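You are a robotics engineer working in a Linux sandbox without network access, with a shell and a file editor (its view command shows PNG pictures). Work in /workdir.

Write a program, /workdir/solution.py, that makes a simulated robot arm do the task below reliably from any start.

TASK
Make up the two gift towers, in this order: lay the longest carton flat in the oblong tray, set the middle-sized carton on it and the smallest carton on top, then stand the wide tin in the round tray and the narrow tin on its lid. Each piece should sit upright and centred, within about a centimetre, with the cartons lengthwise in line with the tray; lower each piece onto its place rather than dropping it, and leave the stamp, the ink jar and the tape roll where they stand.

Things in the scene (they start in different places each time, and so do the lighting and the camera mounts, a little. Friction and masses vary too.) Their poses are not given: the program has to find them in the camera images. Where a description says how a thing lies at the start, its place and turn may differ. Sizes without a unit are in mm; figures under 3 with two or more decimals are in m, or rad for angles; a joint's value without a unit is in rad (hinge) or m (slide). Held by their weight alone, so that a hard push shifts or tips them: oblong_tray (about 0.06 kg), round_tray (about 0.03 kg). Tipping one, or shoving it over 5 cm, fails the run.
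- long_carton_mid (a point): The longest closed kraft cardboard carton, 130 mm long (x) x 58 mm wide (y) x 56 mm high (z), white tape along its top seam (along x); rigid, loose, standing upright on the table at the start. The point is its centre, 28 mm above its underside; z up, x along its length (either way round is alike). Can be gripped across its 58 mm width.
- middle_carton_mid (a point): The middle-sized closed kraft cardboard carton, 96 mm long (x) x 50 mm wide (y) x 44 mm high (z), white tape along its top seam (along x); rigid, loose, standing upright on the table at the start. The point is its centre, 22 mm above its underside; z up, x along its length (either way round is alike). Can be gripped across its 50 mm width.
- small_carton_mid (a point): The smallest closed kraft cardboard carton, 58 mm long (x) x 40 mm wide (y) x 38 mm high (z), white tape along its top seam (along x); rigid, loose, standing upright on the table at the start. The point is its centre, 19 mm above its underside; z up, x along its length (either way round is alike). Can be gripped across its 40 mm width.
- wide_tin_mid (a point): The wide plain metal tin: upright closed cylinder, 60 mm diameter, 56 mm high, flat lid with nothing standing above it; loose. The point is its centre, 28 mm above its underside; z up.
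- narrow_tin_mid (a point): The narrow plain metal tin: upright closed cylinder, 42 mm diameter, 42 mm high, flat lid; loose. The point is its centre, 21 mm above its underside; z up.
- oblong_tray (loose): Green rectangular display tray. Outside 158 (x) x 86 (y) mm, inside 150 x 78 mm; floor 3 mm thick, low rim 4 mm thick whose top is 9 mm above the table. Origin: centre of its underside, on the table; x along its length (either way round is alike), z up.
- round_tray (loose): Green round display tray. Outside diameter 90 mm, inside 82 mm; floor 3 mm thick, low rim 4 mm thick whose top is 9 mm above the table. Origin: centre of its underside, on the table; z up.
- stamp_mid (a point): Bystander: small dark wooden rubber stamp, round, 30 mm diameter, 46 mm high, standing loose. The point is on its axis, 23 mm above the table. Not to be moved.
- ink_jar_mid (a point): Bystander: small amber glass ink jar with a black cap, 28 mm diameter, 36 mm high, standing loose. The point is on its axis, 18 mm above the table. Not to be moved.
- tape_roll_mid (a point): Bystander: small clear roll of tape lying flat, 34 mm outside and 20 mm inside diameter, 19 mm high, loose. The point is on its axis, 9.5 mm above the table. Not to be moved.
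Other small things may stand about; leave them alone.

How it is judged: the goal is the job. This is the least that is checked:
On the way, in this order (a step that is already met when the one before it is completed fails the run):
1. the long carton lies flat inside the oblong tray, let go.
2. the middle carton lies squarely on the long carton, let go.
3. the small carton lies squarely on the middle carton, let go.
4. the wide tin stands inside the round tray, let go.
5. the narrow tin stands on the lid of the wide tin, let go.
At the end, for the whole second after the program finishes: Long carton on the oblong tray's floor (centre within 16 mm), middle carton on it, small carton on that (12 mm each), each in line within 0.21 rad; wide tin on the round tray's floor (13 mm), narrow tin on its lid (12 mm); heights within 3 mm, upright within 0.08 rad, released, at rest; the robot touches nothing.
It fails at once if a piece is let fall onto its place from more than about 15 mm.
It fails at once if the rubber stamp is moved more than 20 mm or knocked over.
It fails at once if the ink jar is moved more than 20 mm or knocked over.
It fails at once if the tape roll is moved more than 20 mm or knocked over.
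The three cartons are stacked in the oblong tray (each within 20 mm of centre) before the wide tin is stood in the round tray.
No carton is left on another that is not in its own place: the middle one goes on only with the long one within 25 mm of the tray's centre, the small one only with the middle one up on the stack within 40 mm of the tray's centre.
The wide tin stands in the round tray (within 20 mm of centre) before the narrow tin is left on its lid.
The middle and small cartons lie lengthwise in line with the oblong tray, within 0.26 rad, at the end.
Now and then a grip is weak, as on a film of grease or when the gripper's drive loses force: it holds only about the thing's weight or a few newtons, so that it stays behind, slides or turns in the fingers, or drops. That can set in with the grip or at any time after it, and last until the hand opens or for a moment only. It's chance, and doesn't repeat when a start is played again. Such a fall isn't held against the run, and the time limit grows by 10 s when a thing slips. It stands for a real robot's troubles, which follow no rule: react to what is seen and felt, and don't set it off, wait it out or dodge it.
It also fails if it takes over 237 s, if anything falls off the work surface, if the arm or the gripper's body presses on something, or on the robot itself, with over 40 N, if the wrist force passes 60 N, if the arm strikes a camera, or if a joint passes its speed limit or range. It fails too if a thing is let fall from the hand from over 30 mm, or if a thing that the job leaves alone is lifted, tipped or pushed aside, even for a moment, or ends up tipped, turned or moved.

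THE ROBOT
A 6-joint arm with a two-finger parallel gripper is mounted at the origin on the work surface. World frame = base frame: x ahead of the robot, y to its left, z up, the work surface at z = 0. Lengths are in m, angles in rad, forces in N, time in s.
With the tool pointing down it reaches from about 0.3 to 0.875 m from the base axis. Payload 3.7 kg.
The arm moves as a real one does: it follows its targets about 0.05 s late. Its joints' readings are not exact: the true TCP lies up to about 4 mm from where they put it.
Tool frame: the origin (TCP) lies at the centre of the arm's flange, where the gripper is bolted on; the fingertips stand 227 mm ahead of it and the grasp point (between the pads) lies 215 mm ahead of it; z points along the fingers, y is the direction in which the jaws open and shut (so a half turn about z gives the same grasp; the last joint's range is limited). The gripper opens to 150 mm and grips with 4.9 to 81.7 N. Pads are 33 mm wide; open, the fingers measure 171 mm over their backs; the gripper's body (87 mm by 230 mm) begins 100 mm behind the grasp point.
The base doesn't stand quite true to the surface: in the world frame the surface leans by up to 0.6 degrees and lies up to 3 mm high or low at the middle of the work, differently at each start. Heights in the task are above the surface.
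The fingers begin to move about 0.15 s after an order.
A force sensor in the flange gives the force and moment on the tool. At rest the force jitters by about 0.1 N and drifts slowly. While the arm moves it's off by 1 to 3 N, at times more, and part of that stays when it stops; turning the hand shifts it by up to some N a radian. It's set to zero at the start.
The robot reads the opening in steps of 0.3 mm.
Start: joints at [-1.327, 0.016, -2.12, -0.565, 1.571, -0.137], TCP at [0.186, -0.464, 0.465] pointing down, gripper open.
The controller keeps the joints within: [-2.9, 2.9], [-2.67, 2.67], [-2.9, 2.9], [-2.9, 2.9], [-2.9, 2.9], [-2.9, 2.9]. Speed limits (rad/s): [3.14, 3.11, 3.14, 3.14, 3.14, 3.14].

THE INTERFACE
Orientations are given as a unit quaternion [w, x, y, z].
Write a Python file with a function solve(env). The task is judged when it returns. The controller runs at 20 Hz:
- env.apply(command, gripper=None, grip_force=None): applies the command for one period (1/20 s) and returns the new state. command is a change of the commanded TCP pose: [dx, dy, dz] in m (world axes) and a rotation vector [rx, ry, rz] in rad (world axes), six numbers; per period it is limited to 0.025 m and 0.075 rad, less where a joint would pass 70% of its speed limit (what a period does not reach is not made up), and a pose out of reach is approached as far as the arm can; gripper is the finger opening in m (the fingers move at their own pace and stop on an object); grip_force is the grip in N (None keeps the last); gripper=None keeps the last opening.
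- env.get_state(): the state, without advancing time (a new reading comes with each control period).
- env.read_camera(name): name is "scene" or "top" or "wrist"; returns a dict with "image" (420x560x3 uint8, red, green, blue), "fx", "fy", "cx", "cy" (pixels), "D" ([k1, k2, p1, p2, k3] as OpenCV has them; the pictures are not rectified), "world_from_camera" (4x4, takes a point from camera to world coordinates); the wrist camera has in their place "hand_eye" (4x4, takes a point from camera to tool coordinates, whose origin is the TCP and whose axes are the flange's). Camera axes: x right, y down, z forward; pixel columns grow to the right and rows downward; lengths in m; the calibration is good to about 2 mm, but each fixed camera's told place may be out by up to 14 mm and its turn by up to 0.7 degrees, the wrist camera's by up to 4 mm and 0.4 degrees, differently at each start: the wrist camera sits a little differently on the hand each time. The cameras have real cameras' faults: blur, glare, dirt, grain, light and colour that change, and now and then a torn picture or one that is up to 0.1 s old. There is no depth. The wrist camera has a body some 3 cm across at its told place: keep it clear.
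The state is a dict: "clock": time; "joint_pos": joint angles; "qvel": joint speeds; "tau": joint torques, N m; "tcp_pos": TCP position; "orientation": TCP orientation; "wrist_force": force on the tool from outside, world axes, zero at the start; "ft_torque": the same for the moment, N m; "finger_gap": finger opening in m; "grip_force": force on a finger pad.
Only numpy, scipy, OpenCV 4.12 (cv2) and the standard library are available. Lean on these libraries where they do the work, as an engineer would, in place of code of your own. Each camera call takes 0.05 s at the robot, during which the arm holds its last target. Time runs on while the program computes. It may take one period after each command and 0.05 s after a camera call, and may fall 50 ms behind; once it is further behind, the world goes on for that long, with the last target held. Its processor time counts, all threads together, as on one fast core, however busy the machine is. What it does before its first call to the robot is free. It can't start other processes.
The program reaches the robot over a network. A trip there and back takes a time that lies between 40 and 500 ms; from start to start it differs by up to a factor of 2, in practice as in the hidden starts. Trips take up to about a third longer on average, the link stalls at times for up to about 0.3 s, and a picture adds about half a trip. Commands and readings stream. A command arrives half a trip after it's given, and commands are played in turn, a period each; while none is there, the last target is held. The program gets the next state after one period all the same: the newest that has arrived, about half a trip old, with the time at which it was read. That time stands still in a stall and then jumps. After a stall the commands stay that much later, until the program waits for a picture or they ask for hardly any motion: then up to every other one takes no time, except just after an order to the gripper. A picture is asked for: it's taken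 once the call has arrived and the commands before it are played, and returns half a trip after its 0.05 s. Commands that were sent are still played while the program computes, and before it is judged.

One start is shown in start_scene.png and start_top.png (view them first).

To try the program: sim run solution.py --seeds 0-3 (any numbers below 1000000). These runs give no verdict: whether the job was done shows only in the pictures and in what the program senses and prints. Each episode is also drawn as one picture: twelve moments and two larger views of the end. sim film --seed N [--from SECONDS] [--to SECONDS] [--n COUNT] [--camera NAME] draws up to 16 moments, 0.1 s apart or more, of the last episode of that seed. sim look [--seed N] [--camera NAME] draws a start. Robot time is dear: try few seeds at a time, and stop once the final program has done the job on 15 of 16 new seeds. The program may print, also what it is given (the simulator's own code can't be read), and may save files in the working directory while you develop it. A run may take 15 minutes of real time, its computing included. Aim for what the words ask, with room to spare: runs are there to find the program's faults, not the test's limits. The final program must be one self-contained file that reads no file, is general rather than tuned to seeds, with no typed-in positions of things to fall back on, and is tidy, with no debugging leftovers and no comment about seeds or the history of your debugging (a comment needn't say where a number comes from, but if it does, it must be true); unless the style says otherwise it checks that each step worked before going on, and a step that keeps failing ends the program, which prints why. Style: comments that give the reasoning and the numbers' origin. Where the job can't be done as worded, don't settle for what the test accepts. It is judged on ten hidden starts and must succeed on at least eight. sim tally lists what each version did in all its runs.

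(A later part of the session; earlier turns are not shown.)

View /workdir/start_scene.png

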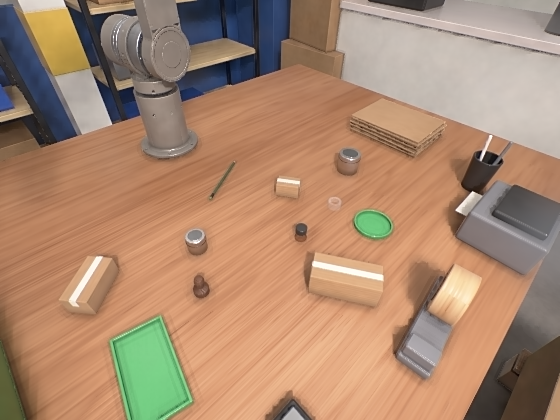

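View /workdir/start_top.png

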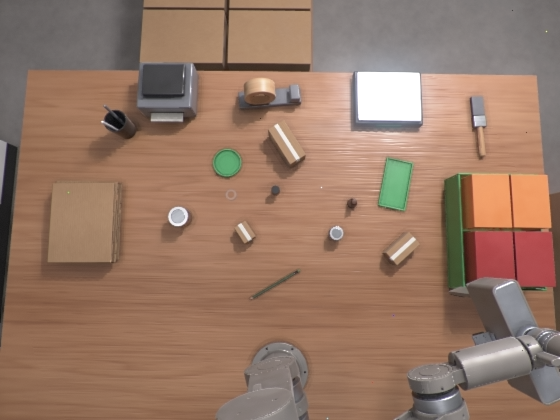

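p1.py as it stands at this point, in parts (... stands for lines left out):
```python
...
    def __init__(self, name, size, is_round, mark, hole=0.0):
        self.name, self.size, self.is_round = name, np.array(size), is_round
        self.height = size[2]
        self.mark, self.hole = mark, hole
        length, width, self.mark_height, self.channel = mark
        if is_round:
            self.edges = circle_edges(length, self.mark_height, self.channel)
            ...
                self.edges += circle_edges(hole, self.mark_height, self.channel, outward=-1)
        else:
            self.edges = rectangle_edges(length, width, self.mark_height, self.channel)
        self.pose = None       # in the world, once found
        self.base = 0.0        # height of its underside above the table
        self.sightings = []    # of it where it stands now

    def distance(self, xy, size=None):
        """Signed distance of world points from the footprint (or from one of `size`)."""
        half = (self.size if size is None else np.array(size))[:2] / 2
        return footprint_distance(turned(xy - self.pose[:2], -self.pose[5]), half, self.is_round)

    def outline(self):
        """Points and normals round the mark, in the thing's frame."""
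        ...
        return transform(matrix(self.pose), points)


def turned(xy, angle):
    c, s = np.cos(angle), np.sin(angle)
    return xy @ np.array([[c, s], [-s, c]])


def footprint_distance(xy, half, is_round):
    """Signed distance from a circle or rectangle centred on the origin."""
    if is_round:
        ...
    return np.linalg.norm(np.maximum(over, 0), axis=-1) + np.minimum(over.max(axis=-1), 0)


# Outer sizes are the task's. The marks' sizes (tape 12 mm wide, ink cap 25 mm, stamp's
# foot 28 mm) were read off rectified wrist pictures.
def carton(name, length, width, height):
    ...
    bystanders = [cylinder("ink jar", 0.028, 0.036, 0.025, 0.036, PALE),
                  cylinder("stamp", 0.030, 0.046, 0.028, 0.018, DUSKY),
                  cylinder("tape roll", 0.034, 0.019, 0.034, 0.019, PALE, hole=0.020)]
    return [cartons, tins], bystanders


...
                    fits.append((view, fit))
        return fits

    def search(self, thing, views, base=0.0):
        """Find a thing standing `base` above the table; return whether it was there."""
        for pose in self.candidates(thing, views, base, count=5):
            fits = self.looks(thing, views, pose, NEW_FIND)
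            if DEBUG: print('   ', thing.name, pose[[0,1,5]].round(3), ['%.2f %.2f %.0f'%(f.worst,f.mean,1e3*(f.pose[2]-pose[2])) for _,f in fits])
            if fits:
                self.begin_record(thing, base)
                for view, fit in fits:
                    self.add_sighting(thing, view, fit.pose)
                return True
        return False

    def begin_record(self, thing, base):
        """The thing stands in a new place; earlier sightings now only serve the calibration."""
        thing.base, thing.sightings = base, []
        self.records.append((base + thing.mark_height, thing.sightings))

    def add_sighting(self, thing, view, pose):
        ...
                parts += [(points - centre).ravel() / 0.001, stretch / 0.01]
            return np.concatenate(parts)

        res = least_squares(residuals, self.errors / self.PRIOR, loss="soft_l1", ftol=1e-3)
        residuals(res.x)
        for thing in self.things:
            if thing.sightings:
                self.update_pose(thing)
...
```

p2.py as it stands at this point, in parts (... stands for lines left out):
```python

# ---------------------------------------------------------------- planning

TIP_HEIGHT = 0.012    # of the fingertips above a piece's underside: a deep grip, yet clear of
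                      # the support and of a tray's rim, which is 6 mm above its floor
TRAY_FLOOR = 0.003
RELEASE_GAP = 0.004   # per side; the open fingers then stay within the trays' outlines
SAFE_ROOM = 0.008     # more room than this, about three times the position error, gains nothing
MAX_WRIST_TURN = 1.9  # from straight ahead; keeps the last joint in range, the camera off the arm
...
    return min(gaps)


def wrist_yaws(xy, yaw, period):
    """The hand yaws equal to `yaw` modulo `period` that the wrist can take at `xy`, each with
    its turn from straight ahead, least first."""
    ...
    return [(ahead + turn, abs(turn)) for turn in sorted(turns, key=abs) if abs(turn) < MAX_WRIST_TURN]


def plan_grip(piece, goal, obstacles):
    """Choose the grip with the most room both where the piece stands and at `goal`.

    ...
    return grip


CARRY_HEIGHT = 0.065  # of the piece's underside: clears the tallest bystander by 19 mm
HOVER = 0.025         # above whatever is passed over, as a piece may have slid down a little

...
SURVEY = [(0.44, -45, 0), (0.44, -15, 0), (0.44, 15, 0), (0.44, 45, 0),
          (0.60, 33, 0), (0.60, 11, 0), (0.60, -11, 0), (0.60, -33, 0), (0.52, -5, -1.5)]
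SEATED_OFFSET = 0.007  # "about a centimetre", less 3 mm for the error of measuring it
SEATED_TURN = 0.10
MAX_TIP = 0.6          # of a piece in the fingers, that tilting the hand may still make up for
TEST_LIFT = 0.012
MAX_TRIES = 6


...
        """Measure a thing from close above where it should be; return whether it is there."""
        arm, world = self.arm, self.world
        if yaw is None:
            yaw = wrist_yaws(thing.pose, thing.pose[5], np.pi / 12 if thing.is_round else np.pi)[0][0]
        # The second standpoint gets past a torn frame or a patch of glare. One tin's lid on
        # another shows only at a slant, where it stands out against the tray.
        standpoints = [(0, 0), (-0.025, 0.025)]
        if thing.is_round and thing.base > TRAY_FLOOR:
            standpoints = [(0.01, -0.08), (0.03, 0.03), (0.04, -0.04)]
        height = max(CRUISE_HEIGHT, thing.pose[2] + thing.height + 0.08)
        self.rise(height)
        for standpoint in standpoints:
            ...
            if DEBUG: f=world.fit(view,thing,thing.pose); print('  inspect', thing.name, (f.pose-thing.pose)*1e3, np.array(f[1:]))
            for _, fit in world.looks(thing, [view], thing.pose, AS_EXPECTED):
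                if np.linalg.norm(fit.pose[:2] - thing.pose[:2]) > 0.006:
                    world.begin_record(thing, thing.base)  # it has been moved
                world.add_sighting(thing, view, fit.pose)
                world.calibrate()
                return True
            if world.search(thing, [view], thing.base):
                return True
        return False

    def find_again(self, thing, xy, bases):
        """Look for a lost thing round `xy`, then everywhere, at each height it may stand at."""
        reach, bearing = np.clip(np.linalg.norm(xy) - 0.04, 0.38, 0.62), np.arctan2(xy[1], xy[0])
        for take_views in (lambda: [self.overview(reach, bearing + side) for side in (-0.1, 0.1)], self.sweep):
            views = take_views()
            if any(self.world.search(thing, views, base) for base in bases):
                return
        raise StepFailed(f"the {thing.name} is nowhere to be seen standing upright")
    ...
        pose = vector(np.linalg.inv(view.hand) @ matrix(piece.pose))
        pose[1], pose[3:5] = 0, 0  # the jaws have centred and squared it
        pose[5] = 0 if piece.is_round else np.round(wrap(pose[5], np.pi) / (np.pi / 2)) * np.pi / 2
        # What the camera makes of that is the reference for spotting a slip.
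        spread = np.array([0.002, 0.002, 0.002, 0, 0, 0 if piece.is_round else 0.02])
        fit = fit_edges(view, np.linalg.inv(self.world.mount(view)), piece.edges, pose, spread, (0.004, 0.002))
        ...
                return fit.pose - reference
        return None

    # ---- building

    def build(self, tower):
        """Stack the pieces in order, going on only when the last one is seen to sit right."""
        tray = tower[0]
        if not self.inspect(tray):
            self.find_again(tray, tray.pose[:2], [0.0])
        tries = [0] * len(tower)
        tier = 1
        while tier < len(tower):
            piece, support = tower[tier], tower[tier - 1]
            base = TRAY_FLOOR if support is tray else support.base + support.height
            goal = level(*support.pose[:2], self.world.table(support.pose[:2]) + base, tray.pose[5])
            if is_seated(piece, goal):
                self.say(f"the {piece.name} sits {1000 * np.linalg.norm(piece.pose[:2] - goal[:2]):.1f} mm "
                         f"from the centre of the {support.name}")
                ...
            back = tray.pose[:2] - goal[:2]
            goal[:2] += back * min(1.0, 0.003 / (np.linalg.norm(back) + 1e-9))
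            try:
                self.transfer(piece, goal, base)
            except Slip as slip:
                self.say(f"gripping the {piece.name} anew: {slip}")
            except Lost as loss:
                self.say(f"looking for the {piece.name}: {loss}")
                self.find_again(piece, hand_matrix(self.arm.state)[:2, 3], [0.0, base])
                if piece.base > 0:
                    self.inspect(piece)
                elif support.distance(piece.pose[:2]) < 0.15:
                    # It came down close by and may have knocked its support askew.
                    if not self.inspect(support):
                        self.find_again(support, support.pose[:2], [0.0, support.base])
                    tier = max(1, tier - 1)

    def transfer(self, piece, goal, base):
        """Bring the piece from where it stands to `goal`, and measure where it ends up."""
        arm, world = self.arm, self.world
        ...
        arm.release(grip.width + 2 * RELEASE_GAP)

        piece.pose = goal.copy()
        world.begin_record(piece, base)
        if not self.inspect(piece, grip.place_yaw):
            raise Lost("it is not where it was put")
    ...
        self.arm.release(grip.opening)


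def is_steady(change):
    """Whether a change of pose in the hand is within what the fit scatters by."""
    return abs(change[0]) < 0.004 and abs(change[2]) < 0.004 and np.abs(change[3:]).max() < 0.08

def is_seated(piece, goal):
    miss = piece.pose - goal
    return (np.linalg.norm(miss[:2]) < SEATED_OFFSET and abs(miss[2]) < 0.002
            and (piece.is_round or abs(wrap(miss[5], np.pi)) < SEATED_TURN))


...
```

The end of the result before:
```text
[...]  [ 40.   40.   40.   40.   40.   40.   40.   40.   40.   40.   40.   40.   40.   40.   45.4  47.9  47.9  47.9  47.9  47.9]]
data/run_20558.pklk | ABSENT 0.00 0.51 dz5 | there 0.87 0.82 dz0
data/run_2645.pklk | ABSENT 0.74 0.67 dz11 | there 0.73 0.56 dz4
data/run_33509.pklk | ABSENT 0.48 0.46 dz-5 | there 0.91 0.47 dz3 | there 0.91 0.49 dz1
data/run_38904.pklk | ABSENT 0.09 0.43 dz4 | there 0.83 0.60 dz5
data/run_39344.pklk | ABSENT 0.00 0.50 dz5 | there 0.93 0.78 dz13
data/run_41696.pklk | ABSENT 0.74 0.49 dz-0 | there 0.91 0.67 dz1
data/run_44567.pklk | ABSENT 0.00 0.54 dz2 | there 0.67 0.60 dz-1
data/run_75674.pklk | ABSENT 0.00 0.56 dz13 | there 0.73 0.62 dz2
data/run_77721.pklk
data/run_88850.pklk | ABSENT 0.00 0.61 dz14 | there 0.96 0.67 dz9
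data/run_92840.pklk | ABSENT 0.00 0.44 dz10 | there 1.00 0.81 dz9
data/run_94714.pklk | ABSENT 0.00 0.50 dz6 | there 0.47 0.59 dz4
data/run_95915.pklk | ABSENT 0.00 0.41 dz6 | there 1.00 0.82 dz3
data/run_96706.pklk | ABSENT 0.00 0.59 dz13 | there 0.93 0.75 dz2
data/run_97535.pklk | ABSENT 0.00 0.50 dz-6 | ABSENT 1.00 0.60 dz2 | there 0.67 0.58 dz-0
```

```bash
cd /workdir; python3 - <<'E'
def rep(a,b):
    global s
    assert a in s,a
    s=s.replace(a,b)
s=open('p1.py').read()
rep('''        self.pose = None       # in the world, once found
        self.base = 0.0        # height of its underside above the table
        self.sightings = []    # of it where it stands now
''','''        self.floor = self.height  # where a piece set on it rests, above its underside
        self.pose = None          # in the world, once found
        self.support = None       # what it stands on; None for the table
        self.sightings = []       # of it where it stands now

    @property
    def base(self):
        return base_on(self.support)
''')
rep('''    def distance(self, xy, size=None):
        """Signed distance of world points from the footprint (or from one of `size`)."""
        half = (self.size if size is None else np.array(size))[:2] / 2
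        return footprint_distance(turned(xy - self.pose[:2], -self.pose[5]), half, self.is_round)
''','''    def distance(self, xy):
        """Signed distance of world points from the footprint."""
        local = turned(xy - self.pose[:2], -self.pose[5])
        if self.is_round:
            return np.linalg.norm(local, axis=-1) - self.size[0] / 2
        over = np.abs(local) - self.size[:2] / 2
        return np.linalg.norm(np.maximum(over, 0), axis=-1) + np.minimum(over.max(axis=-1), 0)
''')
a=s.index("def turned("); b=s.index("# Outer sizes are the task's")
s=s[:a]+'''def base_on(support):
    """Height above the table of the underside of whatever stands on `support`."""
    return 0.0 if support is None else support.base + support.floor


'''+s[b:]
rep('''def wrap(''','''def turned(xy, angle):
    c, s = np.cos(angle), np.sin(angle)
    return xy @ np.array([[c, s], [-s, c]])


def wrap(''')
rep("        self.mark, self.hole = mark, hole\n","")
rep("    return [cartons, tins], bystanders","    cartons[0].floor = tins[0].floor = 0.003\n    return [cartons, tins], bystanders")
rep('''    def search(self, thing, views, base=0.0):
        """Find a thing standing `base` above the table; return whether it was there."""
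        for pose in self.candidates(thing, views, base, count=5):
''','''    def search(self, thing, views, support=None):
        """Find a thing standing on `support`; return whether it was there."""
        for pose in self.candidates(thing, views, base_on(support), count=5):
            if support is not None and support.distance(pose[:2]) > 0:
                continue
''')
rep("self.begin_record(thing, base)","self.begin_record(thing, support)")
rep("def begin_record(self, thing, base)","def begin_record(self, thing, support)")
rep("thing.base, thing.sightings = base, []","thing.support, thing.sightings = support, []")
rep("self.records.append((base + thing","self.records.append((thing.base + thing")
rep('''        res = least_squares(residuals, self.errors / self.PRIOR, loss="soft_l1", ftol=1e-3)
        residuals(res.x)
''','''        best = least_squares(residuals, self.errors / self.PRIOR, loss="soft_l1", ftol=1e-3)
        residuals(best.x)  # leaves the solution, not the last trial, in force
''')
open('p1.py','w').write(s)

s=open('p2.py').read()
rep('''TIP_HEIGHT = 0.012    # of the fingertips above a piece's underside: a deep grip, yet clear of
                      # the support and of a tray's rim, which is 6 mm above its floor
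TRAY_FLOOR = 0.003
''','''# Of the fingertips above a piece's underside. The first is a deep grip that still clears the
# rim of the tray a piece is set into (6 mm above its floor); the others pass over a tray
# (9 mm) or the tape roll (19 mm) close beside a piece.
TIP_HEIGHTS = (0.012, 0.015, 0.024)
''')
a=s.index("def plan_grip("); b=s.index("CARRY_HEIGHT = ")
s=s[:a]+'''def grip_options(piece, goal, obstacles, tip_height):
    """Yield (score, room at the pick, grip) for the ways to take the piece to `goal`.

    The score is the room at both ends, in m, less small costs, so that a grip off the middle,
    a turned wrist or a lengthwise grip is chosen only when it buys a few mm.
    """
    length, width = piece.size[:2]
    # Each way: the hand's turn against the piece, the width gripped, the offset, the cost.
    if piece.is_round:
        ways = [(0.0, width, 0.0, 0.0)]
    else:
        spare = length / 2 - 0.025  # keeps the whole pad, and 8 mm more, on the carton
        ways = [(0.0, width, offset, 0.08 * abs(offset)) for offset in np.linspace(-spare, spare, 9)]
        ways.append((np.pi / 2, length, 0.0, 0.004))
    for turn, gripped, offset, cost in ways:
        def hand_at(pose, yaw):
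            return level(*(pose[:2] + turned(np.array([offset, 0]), yaw)), pose[2] + tip_height, yaw)

        # Half the release gap is counted; the other half is the piece's own room.
        place_score, place_yaw = max(
            (room(hand_at(goal, yaw), gripped + RELEASE_GAP, obstacles) - 0.001 * wrist, yaw)
            for yaw, wrist in wrist_yaws(piece, goal, turn))
        for yaw, wrist in wrist_yaws(piece, piece.pose, turn):
            hand = hand_at(piece.pose, yaw)
            # A wider opening is safer for the piece, a narrower one for its neighbours.
            for gap in (0.004, 0.006, 0.009):
                opening = gripped + 2 * gap
                pick_room = min(gap, room(hand, opening, obstacles))
                yield (pick_room + place_score - cost - 0.001 * wrist, pick_room,
                       Grip(hand, gripped, opening, place_yaw))


def plan_grip(piece, goal, obstacles):
    """Choose the deepest grip that leaves 4 mm of room, or else the roomiest there is."""
    options = []
    for tip_height in TIP_HEIGHTS:
        options += grip_options(piece, goal, obstacles, tip_height)
        _, pick_room, grip = max(options, key=lambda option: option[0])
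        if pick_room >= 0.004:
            break
    if DEBUG: print('  grip', piece.name, (grip.pose-piece.pose)[[0,1,2,5]], grip.opening, round(pick_room,4), round(_,4))
    if pick_room < 0:
        raise StepFailed(f"there is no room for the fingers round the {piece.name}")
    return grip


'''+s[b:]
a=s.index("def wrist_yaws("); b=s.index("def grip_options(")
s=s[:a]+'''def wrist_yaws(thing, pose, turn=0.0):
    """The hand yaws that suit a thing at `pose`, each with the wrist's turn from straight
    ahead, least first. A box allows every half turn; a cylinder is tried every 15 degrees."""
    period = np.pi / 12 if thing.is_round else np.pi
    ahead = np.arctan2(pose[1], pose[0])
    turns = wrap(pose[5] + turn - ahead, period) + period * np.arange(-12, 13)
    return [(ahead + t, abs(t)) for t in sorted(turns, key=abs) if abs(t) < MAX_WRIST_TURN]


'''+s[b:]
rep("wrist_yaws(thing.pose, thing.pose[5], np.pi / 12 if thing.is_round else np.pi)[0][0]","wrist_yaws(thing, thing.pose)[0][0]")
a=s.index("        # The second standpoint gets"); b=s.index("        height = max(CRUISE_HEIGHT")
s=s[:a]+'''        # Standpoints, in the hand's frame; the later ones get past a torn frame or glare.
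        if thing.support is None or thing.support.support is None:
            standpoints = [(0, 0), (-0.025, 0.025)]
        elif thing.is_round:
            # One lid on another shows only at a slant, where it stands out against the tray.
            # The hand steps towards the middle of the table for that, away from the clutter.
            standpoints = [(0.01, -0.08) if thing.pose[1] > 0 else (-0.015, 0.12), (0.03, 0.03), (0.03, -0.04)]
        else:
            # From straight above, the far ends of the stacked cartons line up in the picture,
            # and the lower one could pass for the upper.
            standpoints = [(-0.025, 0.025), (-0.025, -0.02), (0, 0)]
'''+s[b:]
rep("world.begin_record(thing, thing.base)","world.begin_record(thing, thing.support)")
rep("world.search(thing, [view], thing.base)","world.search(thing, [view], thing.support)")
rep('''    def find_again(self, thing, xy, bases):
        """Look for a lost thing round `xy`, then everywhere, at each height it may stand at."""''','''    def find_again(self, thing, xy, support=None):
        """Look for a lost thing round `xy`, then everywhere, on the table and on `support`."""
        # A tray's floor is too thin to tell from the table by eye, so the tray is asked first.
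        # On a tower the table comes first, as a piece is easier to make out there.
        supports = [None] if support is None else [support, None] if support.support is None else [None, support]''')
rep("for side in (-0.1, 0.1)","for side in (-0.17, 0.17)")
rep("search(thing, views, base) for base in bases","search(thing, views, s) for s in supports")
rep("self.find_again(tray, tray.pose[:2], [0.0])","self.find_again(tray, tray.pose[:2])")
rep('''            base = TRAY_FLOOR if support is tray else support.base + support.height
''','')
rep("self.world.table(support.pose[:2]) + base,","support.pose[2] + support.floor,")
rep("if is_seated(piece, goal):","if piece.support is support and is_seated(piece, goal):")
rep('''    return (np.linalg.norm(miss[:2]) < SEATED_OFFSET and abs(miss[2]) < 0.002
            and (piece.is_round or abs(wrap(miss[5], np.pi)) < SEATED_TURN))''','''    return np.linalg.norm(miss[:2]) < SEATED_OFFSET and (piece.is_round or abs(wrap(miss[5], np.pi)) < SEATED_TURN)''')
rep("self.transfer(piece, goal, base)","self.transfer(piece, goal, support)")
rep("def transfer(self, piece, goal, base)","def transfer(self, piece, goal, support)")
rep("world.begin_record(piece, base)","world.begin_record(piece, support)")
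rep('''[:2, 3], [0.0, base])
                if piece.base > 0:
                    self.inspect(piece)''','''[:2, 3], support)
                if piece.support is support:
                    self.inspect(piece)  # a close look decides whether it may stay there''')
rep("self.find_again(support, support.pose[:2], [0.0, support.base])","self.find_again(support, support.pose[:2], support.support)")
a=s.index("        # What the camera makes of that"); b=s.index("    # ---- building")
s=s[:a]+'''        # What the camera makes of that is the reference for spotting a slip. The second fit is
        # the one `slippage` uses, so that its bias is in the reference too.
        camera_from_hand = np.linalg.inv(self.world.mount(view))
        spread = np.array([0.002, 0.002, 0.002, 0, 0, 0 if piece.is_round else 0.02])
        fit = fit_edges(view, camera_from_hand, piece.edges, pose, spread, (0.004, 0.002))
        fit = fit_edges(view, camera_from_hand, piece.edges, fit.pose, slip_spread(pose), CLOSE_REACH)
        if DEBUG: print('  gripped', piece.name, pose*1e3, (fit.pose-pose)*1e3, np.array(fit[1:]), self.arm.state['finger_gap'])
        return pose, fit.pose if fit.mean > HELD_STILL else pose

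    def slippage(self, piece, reference):
        """How the piece has moved in the hand since `reference`; None if it can't be made out."""
        spread = slip_spread(reference)
        pivot = np.array([0, 0, 0.02])  # about the middle of the pads' contact
        for _ in range(2):  # a picture may be torn
            view = self.arm.look()
            camera_from_hand = np.linalg.inv(self.world.mount(view))
            near = fit_edges(view, camera_from_hand, piece.edges, reference, spread, CLOSE_REACH)
            if DEBUG: print('  in hand', piece.name, (near.pose-reference)*1e3, np.array(near[1:]), self.arm.state['grip_force'], self.arm.state['finger_gap'])
            if near.mean > HELD_STILL and is_steady(near.pose - reference):
                return np.zeros(6)
            # It may have moved further than one fit reaches, so start from a range of slips.
            fits = []
            for drop in (0.0, 0.012, 0.024):
                for tip in (-0.5, -0.25, 0.0, 0.25, 0.5):
                    moved = matrix([*(pivot - [0, 0, drop]), 0, tip, 0]) @ matrix([*-pivot, 0, 0, 0])
                    guess = vector(moved @ matrix(reference))
                    fits.append(fit_edges(view, camera_from_hand, piece.edges, guess, spread))
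            # The top face alone tells a tip only roughly, so a tipped pose must fit clearly better.
            fit = max(fits + [near], key=lambda f: f.worst + f.mean - np.abs(f.pose - reference)[3:].max())
            if DEBUG: print('  in hand best', (fit.pose-reference)*1e3, np.array(fit[1:]))
            if is_good(fit):
                return fit.pose - reference
        return None

'''+s[b:]
rep('''def is_steady(change)''','''def slip_spread(held):
    """The jaws leave a piece three ways to move: along the pads, down them, and about the
    jaws' axis, which is the piece's own x axis when it is gripped lengthwise."""
    spread = np.array([0.004, 0, 0.006, 0, 0, 0])
    spread[3 if abs(held[5]) > np.pi / 4 else 4] = 0.1
    return spread


def is_steady(change)''')
rep("TEST_LIFT = 0.012\n","TEST_LIFT = 0.012      # three times the least slip that can be seen\nCLOSE_REACH = (0.002, 0.002)  # for a piece that should not have moved at all\nHELD_STILL = 0.5       # least `mean` of that fit; both sides of the tape and one more edge\n")
rep("SEATED_TURN = 0.10\n","SEATED_TURN = 0.10     # half of what the task allows\n")
open('p2.py','w').write(s)
E
cat > build.sh <<'E'
cat p1.py p2.py devtail.py > dev.py
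cat p1.py p2.py | grep -v DEBUG > solution.py
E
sh build.sh; cat solution.py | sed -n '/^# -* moving the arm/,$p'; awk 'length>118' solution.py
```

```text
# ---------------------------------------------------------------- moving the arm

PERIOD = 0.05
TRAVEL_SPEED = 0.42  # peak; with TURN_SPEED it keeps the joints under 70 % of their limit
TURN_SPEED = 1.4
CARRY_SPEED = 0.22   # a piece that slips out at this speed slides rather than tumbles
GRIP_FORCE = 20.0    # ample for these pieces, yet one pushed too hard slides before the wrist's limit
TOUCH_FORCE = 3.0    # while creeping freely the reading wanders by up to about 1.5 N
CREEP_SPEED = 0.004  # contact measured up to 9 N/mm stiff, so a 0.7 s delay adds about 25 N


class Slip(Exception):
    """The piece was not held as it should be, and has been left where it was picked."""


class Lost(Exception):
    """The piece is no longer where it was thought to be."""


class Arm:
    """Moves the hand frame. `pose` is the commanded pose; readings trail it by the link's delay."""

    def __init__(self, env):
        self.env = env
        self.state = env.get_state()
        self.pose = vector(hand_matrix(self.state))
        self.held_width = None

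    def step(self, pose, **gripper):
        old, new = (matrix(p) @ HAND_FROM_TOOL for p in (self.pose, pose))
        turn = Rotation.from_matrix(new[:3, :3] @ old[:3, :3].T).as_rotvec()
        self.state = self.env.apply(np.r_[new[:3, 3] - old[:3, 3], turn], **gripper)
        self.pose = np.array(pose)
        if self.held_width is not None and self.state["finger_gap"] < self.held_width - 0.005:
            self.held_width = None
            raise Lost("it fell out of the fingers")

    def wait(self, periods):
        for _ in range(periods):
            self.step(self.pose)

    def follow(self, path, speed=TRAVEL_SPEED):
        """Pass through the poses of `path`, starting and stopping smoothly."""
        path = np.vstack([self.pose, path])
        legs = np.diff(path, axis=0)
        times = np.r_[0, np.cumsum(np.hypot(np.linalg.norm(legs[:, :3], axis=1) / speed,
                                            np.linalg.norm(legs[:, 3:], axis=1) / TURN_SPEED))]
        # A cosine ramp peaks at pi/2 times its mean speed; the extra periods soften short moves.
        periods = int(times[-1] * np.pi / 2 / PERIOD) + 5
        for phase in np.linspace(0, np.pi, periods + 1)[1:]:
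            time = times[-1] * (1 - np.cos(phase)) / 2
            self.step([np.interp(time, times, column) for column in path.T])

    def move_z(self, z, speed=TRAVEL_SPEED):
        self.follow(np.r_[self.pose[:2], z, self.pose[3:]], speed)

    def swing(self, pose):
        """Go to `pose` round the base, as a straight line might pass inside the least reach."""
        path = np.linspace(self.pose, pose, 20)
        radii = np.linalg.norm(path[:, :2], axis=1)
        path[:, :2] *= (np.linspace(radii[0], radii[-1], 20) / radii)[:, None]
        self.follow(path[1:])

    def set_fingers(self, opening):
        """Order an opening and wait until the fingers are there or press on something."""
        self.step(self.pose, gripper=opening, grip_force=GRIP_FORCE)
        closing = opening < self.state["finger_gap"]
        for _ in range(60):  # 3 s: a full stroke takes 1 s, the rest is for the link
            self.wait(1)
            if abs(self.state["finger_gap"] - opening) < 0.001:
                break
            if closing and self.state["grip_force"] > GRIP_FORCE / 2:
                break

    def release(self, opening):
        self.held_width = None
        self.set_fingers(opening)

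    def look(self):
        """Take a wrist picture at rest, so that one 0.1 s old still matches the pose."""
        self.wait(5)
        shot = self.env.read_camera("wrist")
        self.state = self.env.get_state()
        view = View(shot, self.state)
        # The controller drops what a period did not reach; if so, count on from where the
        # hand really is. It settles within 1 mm otherwise.
        lag = vector(view.hand) - self.pose
        lag[3:] = wrap(lag[3:])
        if np.abs(lag[:3]).max() > 0.004 or np.abs(lag[3:]).max() > 0.02:
            self.pose = self.pose + lag
        return view

    def catch_up(self):
        """Wait until the readings show the hand at its commanded place, or for 1.5 s."""
        for _ in range(30):
            self.wait(1)
            if np.linalg.norm(hand_matrix(self.state)[:3, 3] - self.pose[:3]) < 0.0015:
                break

    def touch_down(self, z, early=0.006, late=0.007):
        """Lower the held piece until it is felt to rest, which should be with the tips at `z`.

        The hand creeps from `early` above that to at most `late` below. Returns whether contact
        was felt; a piece in a weak grip just slides up the pads instead.
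        """
        self.move_z(min(z + early, self.pose[2]), 0.1)
        self.catch_up()
        # Moves shift the force sensor's zero, so it is taken afresh here.
        readings = []
        for _ in range(5):
            self.wait(1)
            readings.append(self.state["wrist_force"][2])
        zero = np.median(readings[2:])
        patience = 14  # periods at the bottom: a slow round trip, for the last readings to arrive
        while patience:
            if self.state["wrist_force"][2] - zero > TOUCH_FORCE:
                return True
            clock, pose = self.state["clock"], self.pose.copy()
            if pose[2] > z - late:
                pose[2] -= CREEP_SPEED * PERIOD
            else:
                patience -= 1
            self.step(pose)
            for _ in range(20):  # don't go on blind while the link stalls
                if self.state["clock"] > clock:
                    break
                self.wait(1)
        return False


# ---------------------------------------------------------------- planning

# Of the fingertips above a piece's underside. The first is a deep grip that still clears the
# rim of the tray a piece is set into (6 mm above its floor); the others pass over a tray
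# (9 mm) or the tape roll (19 mm) close beside a piece.
TIP_HEIGHTS = (0.012, 0.015, 0.024)
RELEASE_GAP = 0.004   # per side; the open fingers then stay within the trays' outlines
SAFE_ROOM = 0.008     # more room than this, about three times the position error, gains nothing
MAX_WRIST_TURN = 1.9  # from straight ahead; keeps the last joint in range, the camera off the arm

Grip = namedtuple("Grip", "pose width opening place_yaw")


def outline_points(size):
    return np.vstack([e.points[:, :2] for e in rectangle_edges(*size, 0.0, None)]
                     + [box_corners((-0.5, 0.5), (-0.5, 0.5), (0,))[:, :2] * size])


FINGER_OUTLINE = outline_points(np.array([PAD_WIDTH, FINGER_THICKNESS]))
BODY_OUTLINE = outline_points(BODY_SIZE)


def room(hand, opening, obstacles):
    """The least sideways gap between the gripper and the obstacles that reach up to it."""
    shift = np.array([0, (opening + FINGER_THICKNESS) / 2])
    fingers = np.vstack([FINGER_OUTLINE + shift, FINGER_OUTLINE - shift])
    gaps = [SAFE_ROOM]
    for points, underside in ((fingers, hand[2] - 0.004), (BODY_OUTLINE, hand[2] + BODY_HEIGHT - 0.012)):
        xy = turned(points, hand[5]) + hand[:2]
        gaps += [t.distance(xy).min() for t in obstacles
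                 if t.pose[2] + t.height > underside and np.linalg.norm(t.pose[:2] - hand[:2]) < 0.25]
    return min(gaps)


def wrist_yaws(thing, pose, turn=0.0):
    """The hand yaws that suit a thing at `pose`, each with the wrist's turn from straight
    ahead, least first. A box allows every half turn; a cylinder is tried every 15 degrees."""
    period = np.pi / 12 if thing.is_round else np.pi
    ahead = np.arctan2(pose[1], pose[0])
    turns = wrap(pose[5] + turn - ahead, period) + period * np.arange(-12, 13)
    return [(ahead + t, abs(t)) for t in sorted(turns, key=abs) if abs(t) < MAX_WRIST_TURN]


def grip_options(piece, goal, obstacles, tip_height):
    """Yield (score, room at the pick, grip) for the ways to take the piece to `goal`.

    The score is the room at both ends, in m, less small costs, so that a grip off the middle,
    a turned wrist or a lengthwise grip is chosen only when it buys a few mm.
    """
    length, width = piece.size[:2]
    # Each way: the hand's turn against the piece, the width gripped, the offset, the cost.
    if piece.is_round:
        ways = [(0.0, width, 0.0, 0.0)]
    else:
        spare = length / 2 - 0.025  # keeps the whole pad, and 8 mm more, on the carton
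        ways = [(0.0, width, offset, 0.08 * abs(offset)) for offset in np.linspace(-spare, spare, 9)]
        ways.append((np.pi / 2, length, 0.0, 0.004))
    for turn, gripped, offset, cost in ways:
        def hand_at(pose, yaw):
            return level(*(pose[:2] + turned(np.array([offset, 0]), yaw)), pose[2] + tip_height, yaw)

        # Half the release gap is counted; the other half is the piece's own room.
        place_score, place_yaw = max(
            (room(hand_at(goal, yaw), gripped + RELEASE_GAP, obstacles) - 0.001 * wrist, yaw)
            for yaw, wrist in wrist_yaws(piece, goal, turn))
        for yaw, wrist in wrist_yaws(piece, piece.pose, turn):
            hand = hand_at(piece.pose, yaw)
            # A wider opening is safer for the piece, a narrower one for its neighbours.
            for gap in (0.004, 0.006, 0.009):
                opening = gripped + 2 * gap
                pick_room = min(gap, room(hand, opening, obstacles))
                yield (pick_room + place_score - cost - 0.001 * wrist, pick_room,
                       Grip(hand, gripped, opening, place_yaw))


def plan_grip(piece, goal, obstacles):
    """Choose the deepest grip that leaves 4 mm of room, or else the roomiest there is."""
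    options = []
    for tip_height in TIP_HEIGHTS:
        options += grip_options(piece, goal, obstacles, tip_height)
        _, pick_room, grip = max(options, key=lambda option: option[0])
        if pick_room >= 0.004:
            break
    if pick_room < 0:
        raise StepFailed(f"there is no room for the fingers round the {piece.name}")
    return grip


CARRY_HEIGHT = 0.065  # of the piece's underside: clears the tallest bystander by 19 mm
HOVER = 0.025         # above whatever is passed over, as a piece may have slid down a little


def plan_carry(start, end, hang, radius, obstacles):
    """Hand poses from above `start` to above `end` for a piece hanging `hang` below the tips.

    The piece would clear everything on a straight line too, but the path bows round other
    things where it can, so that a piece that slips out lands on bare table.
    """
    share = np.linspace(0, 1, 40)
    line = np.linspace(start, end, len(share))
    sideways = turned(end[:2] - start[:2], np.pi / 2) / max(np.linalg.norm(end[:2] - start[:2]), 0.05)
    best_cost, best = np.inf, line
    for bow in np.linspace(-0.2, 0.2, 17):
        for skew in (0.6, 1.0, 1.6):
            path = line.copy()
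            path[:, :2] += bow * np.sin(np.pi * share ** skew)[:, None] * sideways
            legs = np.linalg.norm(np.diff(path[:, :2], axis=0), axis=1)
            # A metre over something counts as ten over bare table; so does one outside the
            # arm's comfortable reach, where the table's clutter also begins.
            reach = np.linalg.norm(path[1:, :2], axis=1)
            risk = np.maximum(np.maximum(0.35 - reach, reach - 0.70), 0) / 0.01
            for thing in obstacles:
                risk += np.clip((radius + 0.015 - thing.distance(path[1:, :2])) / 0.03, 0, 1) * thing.height / 0.04
            cost = legs @ (1 + 10 * risk)
            if cost < best_cost:
                best_cost, best = cost, path
    # Fly low, and climb at 45 degrees towards anything tall. The fingers of a hand holding a
    # small piece stick out further than the piece, up to 45 mm.
    best[:, 2] = CARRY_HEIGHT
    for thing in obstacles:
        away = np.maximum(thing.distance(best[:, :2]) - max(radius, 0.045) - 0.015, 0)
        best[:, 2] = np.maximum(best[:, 2], thing.pose[2] + thing.height + HOVER - away)
    best[:, 2] += hang
    return best


# ---------------------------------------------------------------- the job

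CRUISE_HEIGHT = 0.17  # of the empty fingertips: 29 mm above the finished carton tower
SURVEY_HEIGHT = 0.32  # a picture then covers about 0.5 x 0.35 m
SURVEY_PITCH = -0.2   # makes the camera, which is tilted towards the fingers, look straight down
# (reach, bearing in degrees, wrist turn): two overlapping arcs across the arm's reach, then
# one turned view, without which the camera's sideways offset could not be told.
SURVEY = [(0.44, -45, 0), (0.44, -15, 0), (0.44, 15, 0), (0.44, 45, 0),
          (0.60, 33, 0), (0.60, 11, 0), (0.60, -11, 0), (0.60, -33, 0), (0.52, -5, -1.5)]
SEATED_OFFSET = 0.007  # "about a centimetre", less 3 mm for the error of measuring it
SEATED_TURN = 0.10     # half of what the task allows
MAX_TIP = 0.6          # of a piece in the fingers, that tilting the hand may still make up for
TEST_LIFT = 0.012      # three times the least slip that can be seen
CLOSE_REACH = (0.002, 0.002)  # for a piece that should not have moved at all
HELD_STILL = 0.5       # least `mean` of that fit; both sides of the tape and one more edge
MAX_TRIES = 6


class Job:
    def __init__(self, env):
        self.world = World()
        self.arm = Arm(env)

    def run(self):
        self.survey()
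        for tower in self.world.towers:
            self.build(tower)

    def say(self, text):
        print(f"{self.arm.state['clock']:5.1f} s  {text}")

    # ---- finding things

    def rise(self, height=CRUISE_HEIGHT):
        """Go straight up, and only there open wide, to get the fingers out of the picture."""
        arm = self.arm
        if arm.pose[2] < height - 0.001:
            arm.move_z(height)
        arm.step(arm.pose, gripper=FULL_OPENING)

    def overview(self, reach, bearing, turn=0.0):
        self.rise()
        self.arm.swing([reach * np.cos(bearing), reach * np.sin(bearing), SURVEY_HEIGHT,
                        0, SURVEY_PITCH, bearing + turn])
        return self.arm.look()

    def sweep(self, inward=0.0, leftward=0.0):
        return [self.overview(reach - inward, np.radians(bearing + leftward), turn)
                for reach, bearing, turn in SURVEY]

    def survey(self):
        world = self.world
        views = self.sweep()
        # Large things come first, so that a part of one is not taken for a smaller one.
        for thing in [t for tower in world.towers for t in tower]:
            if not world.search(thing, views):
                # Glare or a finger may have hidden it; a shifted sweep sees it differently.
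                views += self.sweep(inward=0.04, leftward=8)
                if not world.search(thing, views):
                    raise StepFailed(f"the {thing.name} is nowhere to be seen")
        world.calibrate()
        # The bystanders' outlines are too vague for an edge fit, and the map's 2 mm will do.
        for thing in world.bystanders:
            thing.pose = world.candidates(thing, views, 0.0, count=1)[0]
        self.say("found everything")

    def inspect(self, thing, yaw=None):
        """Measure a thing from close above where it should be; return whether it is there."""
        arm, world = self.arm, self.world
        if yaw is None:
            yaw = wrist_yaws(thing, thing.pose)[0][0]
        # Standpoints, in the hand's frame; the later ones get past a torn frame or glare.
        if thing.support is None or thing.support.support is None:
            standpoints = [(0, 0), (-0.025, 0.025)]
        elif thing.is_round:
            # One lid on another shows only at a slant, where it stands out against the tray.
            # The hand steps towards the middle of the table for that, away from the clutter.
            standpoints = [(0.01, -0.08) if thing.pose[1] > 0 else (-0.015, 0.12), (0.03, 0.03), (0.03, -0.04)]
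        else:
            # From straight above, the far ends of the stacked cartons line up in the picture,
            # and the lower one could pass for the upper.
            standpoints = [(-0.025, 0.025), (-0.025, -0.02), (0, 0)]
        height = max(CRUISE_HEIGHT, thing.pose[2] + thing.height + 0.08)
        self.rise(height)
        for standpoint in standpoints:
            arm.swing(level(*(thing.pose[:2] + turned(np.array(standpoint), yaw)), height, yaw))
            view = arm.look()
            for _, fit in world.looks(thing, [view], thing.pose, AS_EXPECTED):
                if np.linalg.norm(fit.pose[:2] - thing.pose[:2]) > 0.006:
                    world.begin_record(thing, thing.support)  # it has been moved
                world.add_sighting(thing, view, fit.pose)
                world.calibrate()
                return True
            if world.search(thing, [view], thing.support):
                return True
        return False

    def find_again(self, thing, xy, support=None):
        """Look for a lost thing round `xy`, then everywhere, on the table and on `support`."""
        # A tray's floor is too thin to tell from the table by eye, so the tray is asked first.
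        # On a tower the table comes first, as a piece is easier to make out there.
        supports = [None] if support is None else [support, None] if support.support is None else [None, support]
        reach, bearing = np.clip(np.linalg.norm(xy) - 0.04, 0.38, 0.62), np.arctan2(xy[1], xy[0])
        for take_views in (lambda: [self.overview(reach, bearing + side) for side in (-0.17, 0.17)], self.sweep):
            views = take_views()
            if any(self.world.search(thing, views, s) for s in supports):
                return
        raise StepFailed(f"the {thing.name} is nowhere to be seen standing upright")

    # ---- the piece in the hand

    def gripped_pose(self, piece):
        """The pose in the hand frame of a piece just gripped, still standing where it stood."""
        view = self.arm.look()
        pose = vector(np.linalg.inv(view.hand) @ matrix(piece.pose))
        pose[1], pose[3:5] = 0, 0  # the jaws have centred and squared it
        pose[5] = 0 if piece.is_round else np.round(wrap(pose[5], np.pi) / (np.pi / 2)) * np.pi / 2
        # What the camera makes of that is the reference for spotting a slip. The second fit is
        # the one `slippage` uses, so that its bias is in the reference too.
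        camera_from_hand = np.linalg.inv(self.world.mount(view))
        spread = np.array([0.002, 0.002, 0.002, 0, 0, 0 if piece.is_round else 0.02])
        fit = fit_edges(view, camera_from_hand, piece.edges, pose, spread, (0.004, 0.002))
        fit = fit_edges(view, camera_from_hand, piece.edges, fit.pose, slip_spread(pose), CLOSE_REACH)
        return pose, fit.pose if fit.mean > HELD_STILL else pose

    def slippage(self, piece, reference):
        """How the piece has moved in the hand since `reference`; None if it can't be made out."""
        spread = slip_spread(reference)
        pivot = np.array([0, 0, 0.02])  # about the middle of the pads' contact
        for _ in range(2):  # a picture may be torn
            view = self.arm.look()
            camera_from_hand = np.linalg.inv(self.world.mount(view))
            near = fit_edges(view, camera_from_hand, piece.edges, reference, spread, CLOSE_REACH)
            if near.mean > HELD_STILL and is_steady(near.pose - reference):
                return np.zeros(6)
            # It may have moved further than one fit reaches, so start from a range of slips.
            fits = []
            for drop in (0.0, 0.012, 0.024):
                for tip in (-0.5, -0.25, 0.0, 0.25, 0.5):
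                    moved = matrix([*(pivot - [0, 0, drop]), 0, tip, 0]) @ matrix([*-pivot, 0, 0, 0])
                    guess = vector(moved @ matrix(reference))
                    fits.append(fit_edges(view, camera_from_hand, piece.edges, guess, spread))
            # The top face alone tells a tip only roughly, so a tipped pose must fit clearly better.
            fit = max(fits + [near], key=lambda f: f.worst + f.mean - np.abs(f.pose - reference)[3:].max())
            if is_good(fit):
                return fit.pose - reference
        return None

    # ---- building

    def build(self, tower):
        """Stack the pieces in order, going on only when the last one is seen to sit right."""
        tray = tower[0]
        if not self.inspect(tray):
            self.find_again(tray, tray.pose[:2])
        tries = [0] * len(tower)
        tier = 1
        while tier < len(tower):
            piece, support = tower[tier], tower[tier - 1]
            goal = level(*support.pose[:2], support.pose[2] + support.floor, tray.pose[5])
            if piece.support is support and is_seated(piece, goal):
                self.say(f"the {piece.name} sits {1000 * np.linalg.norm(piece.pose[:2] - goal[:2]):.1f} mm "
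                         f"from the centre of the {support.name}")
                tier += 1
                continue
            tries[tier] += 1
            if tries[tier] > MAX_TRIES:
                raise StepFailed(f"the {piece.name} is still not in place after {MAX_TRIES} tries")
            # Aiming up to 3 mm back towards the tray's centre keeps errors from adding up.
            back = tray.pose[:2] - goal[:2]
            goal[:2] += back * min(1.0, 0.003 / (np.linalg.norm(back) + 1e-9))
            try:
                self.transfer(piece, goal, support)
            except Slip as slip:
                self.say(f"gripping the {piece.name} anew: {slip}")
            except Lost as loss:
                self.say(f"looking for the {piece.name}: {loss}")
                self.find_again(piece, hand_matrix(self.arm.state)[:2, 3], support)
                if piece.support is support:
                    self.inspect(piece)  # a close look decides whether it may stay there
                elif support.distance(piece.pose[:2]) < 0.15:
                    # It came down close by and may have knocked its support askew.
                    if not self.inspect(support):
                        self.find_again(support, support.pose[:2], support.support)
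                    tier = max(1, tier - 1)

    def transfer(self, piece, goal, support):
        """Bring the piece from where it stands to `goal`, and measure where it ends up."""
        arm, world = self.arm, self.world
        obstacles = world.others(piece)
        # Looking with the hand turned as for the grip makes the mount's error the same in both.
        if not self.inspect(piece, plan_grip(piece, goal, obstacles).pose[5]):
            raise Lost("it is not where it was")
        grip = plan_grip(piece, goal, obstacles)
        held, reference = self.pick(piece, grip)

        place = matrix(np.r_[goal[:5], grip.place_yaw + held[5]])

        def placing_pose(held):
            pose = vector(place @ np.linalg.inv(matrix(held)))
            pose[5] = grip.place_yaw + wrap(pose[5] - grip.place_yaw)
            return pose

        path = plan_carry(arm.pose, placing_pose(held), -held[2], np.linalg.norm(piece.size[:2]) / 2, obstacles)
        arm.move_z(path[0, 2], CARRY_SPEED)
        arm.follow(path[1:], CARRY_SPEED)

        change = self.slippage(piece, reference)
        if change is None or np.abs(change[3:]).max() > MAX_TIP:
            # There is no telling where it would come to rest, so it goes back to the table.
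            arm.move_z(arm.pose[2] + 0.03, CARRY_SPEED)
            arm.follow(path[::-1] + [0, 0, 0.03, 0, 0, 0], CARRY_SPEED)
            self.put_back(grip, early=0.04)
            raise Slip("it turned in the fingers")
        end = placing_pose(held + change)
        if change.any():
            self.say(f"the {piece.name} has shifted in the fingers; allowing for it")
            arm.follow(end + [0, 0, max(arm.pose[2] - end[2], 0.010), 0, 0, 0], CARRY_SPEED)
        if not arm.touch_down(end[2]):
            self.say(f"the {piece.name} is down to its place, though no contact was felt")
        arm.release(grip.width + 2 * RELEASE_GAP)

        piece.pose = goal.copy()
        world.begin_record(piece, support)
        if not self.inspect(piece, grip.place_yaw):
            raise Lost("it is not where it was put")

    def pick(self, piece, grip):
        """Grip the piece and lift it a little. Returns what `gripped_pose` gave."""
        arm = self.arm
        arm.step(arm.pose, gripper=grip.opening)
        arm.swing(np.r_[grip.pose[:2], arm.pose[2], grip.pose[3:]])
        arm.set_fingers(grip.opening)
        arm.move_z(grip.pose[2], 0.2)
        # Closing only 15 mm past the piece keeps the fingers from snapping shut if it is lost.
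        arm.set_fingers(grip.width - 0.015)
        held, reference = self.gripped_pose(piece)
        if abs(arm.state["finger_gap"] - grip.width) > 0.004:
            arm.release(grip.opening)
            raise Slip("the fingers did not close on it squarely")
        arm.held_width = grip.width

        # A grip that fails to bear the weight shows now, while the piece has no way to fall.
        arm.move_z(grip.pose[2] + TEST_LIFT, 0.06)
        change = self.slippage(piece, reference)
        if change is None or not is_steady(change) or arm.state["grip_force"] < GRIP_FORCE / 2:
            self.put_back(grip, early=TEST_LIFT if change is None else 0.004 - change[2])
            raise Slip("the grip did not hold")
        return held, reference

    def put_back(self, grip, early):
        self.arm.touch_down(grip.pose[2], early, late=0.002)
        self.arm.release(grip.opening)


def slip_spread(held):
    """The jaws leave a piece three ways to move: along the pads, down them, and about the
    jaws' axis, which is the piece's own x axis when it is gripped lengthwise."""
    spread = np.array([0.004, 0, 0.006, 0, 0, 0])
    spread[3 if abs(held[5]) > np.pi / 4 else 4] = 0.1
    return spread


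def is_steady(change):
    """Whether a change of pose in the hand is within what the fit scatters by."""
    return abs(change[0]) < 0.004 and abs(change[2]) < 0.004 and np.abs(change[3:]).max() < 0.08


def is_seated(piece, goal):
    miss = piece.pose - goal
    return np.linalg.norm(miss[:2]) < SEATED_OFFSET and (piece.is_round or abs(wrap(miss[5], np.pi)) < SEATED_TURN)


def solve(env):
    job = Job(env)
    try:
        job.run()
    except StepFailed as failure:
        job.say(f"stopping: {failure}")
    else:
        job.say("both towers stand")
```

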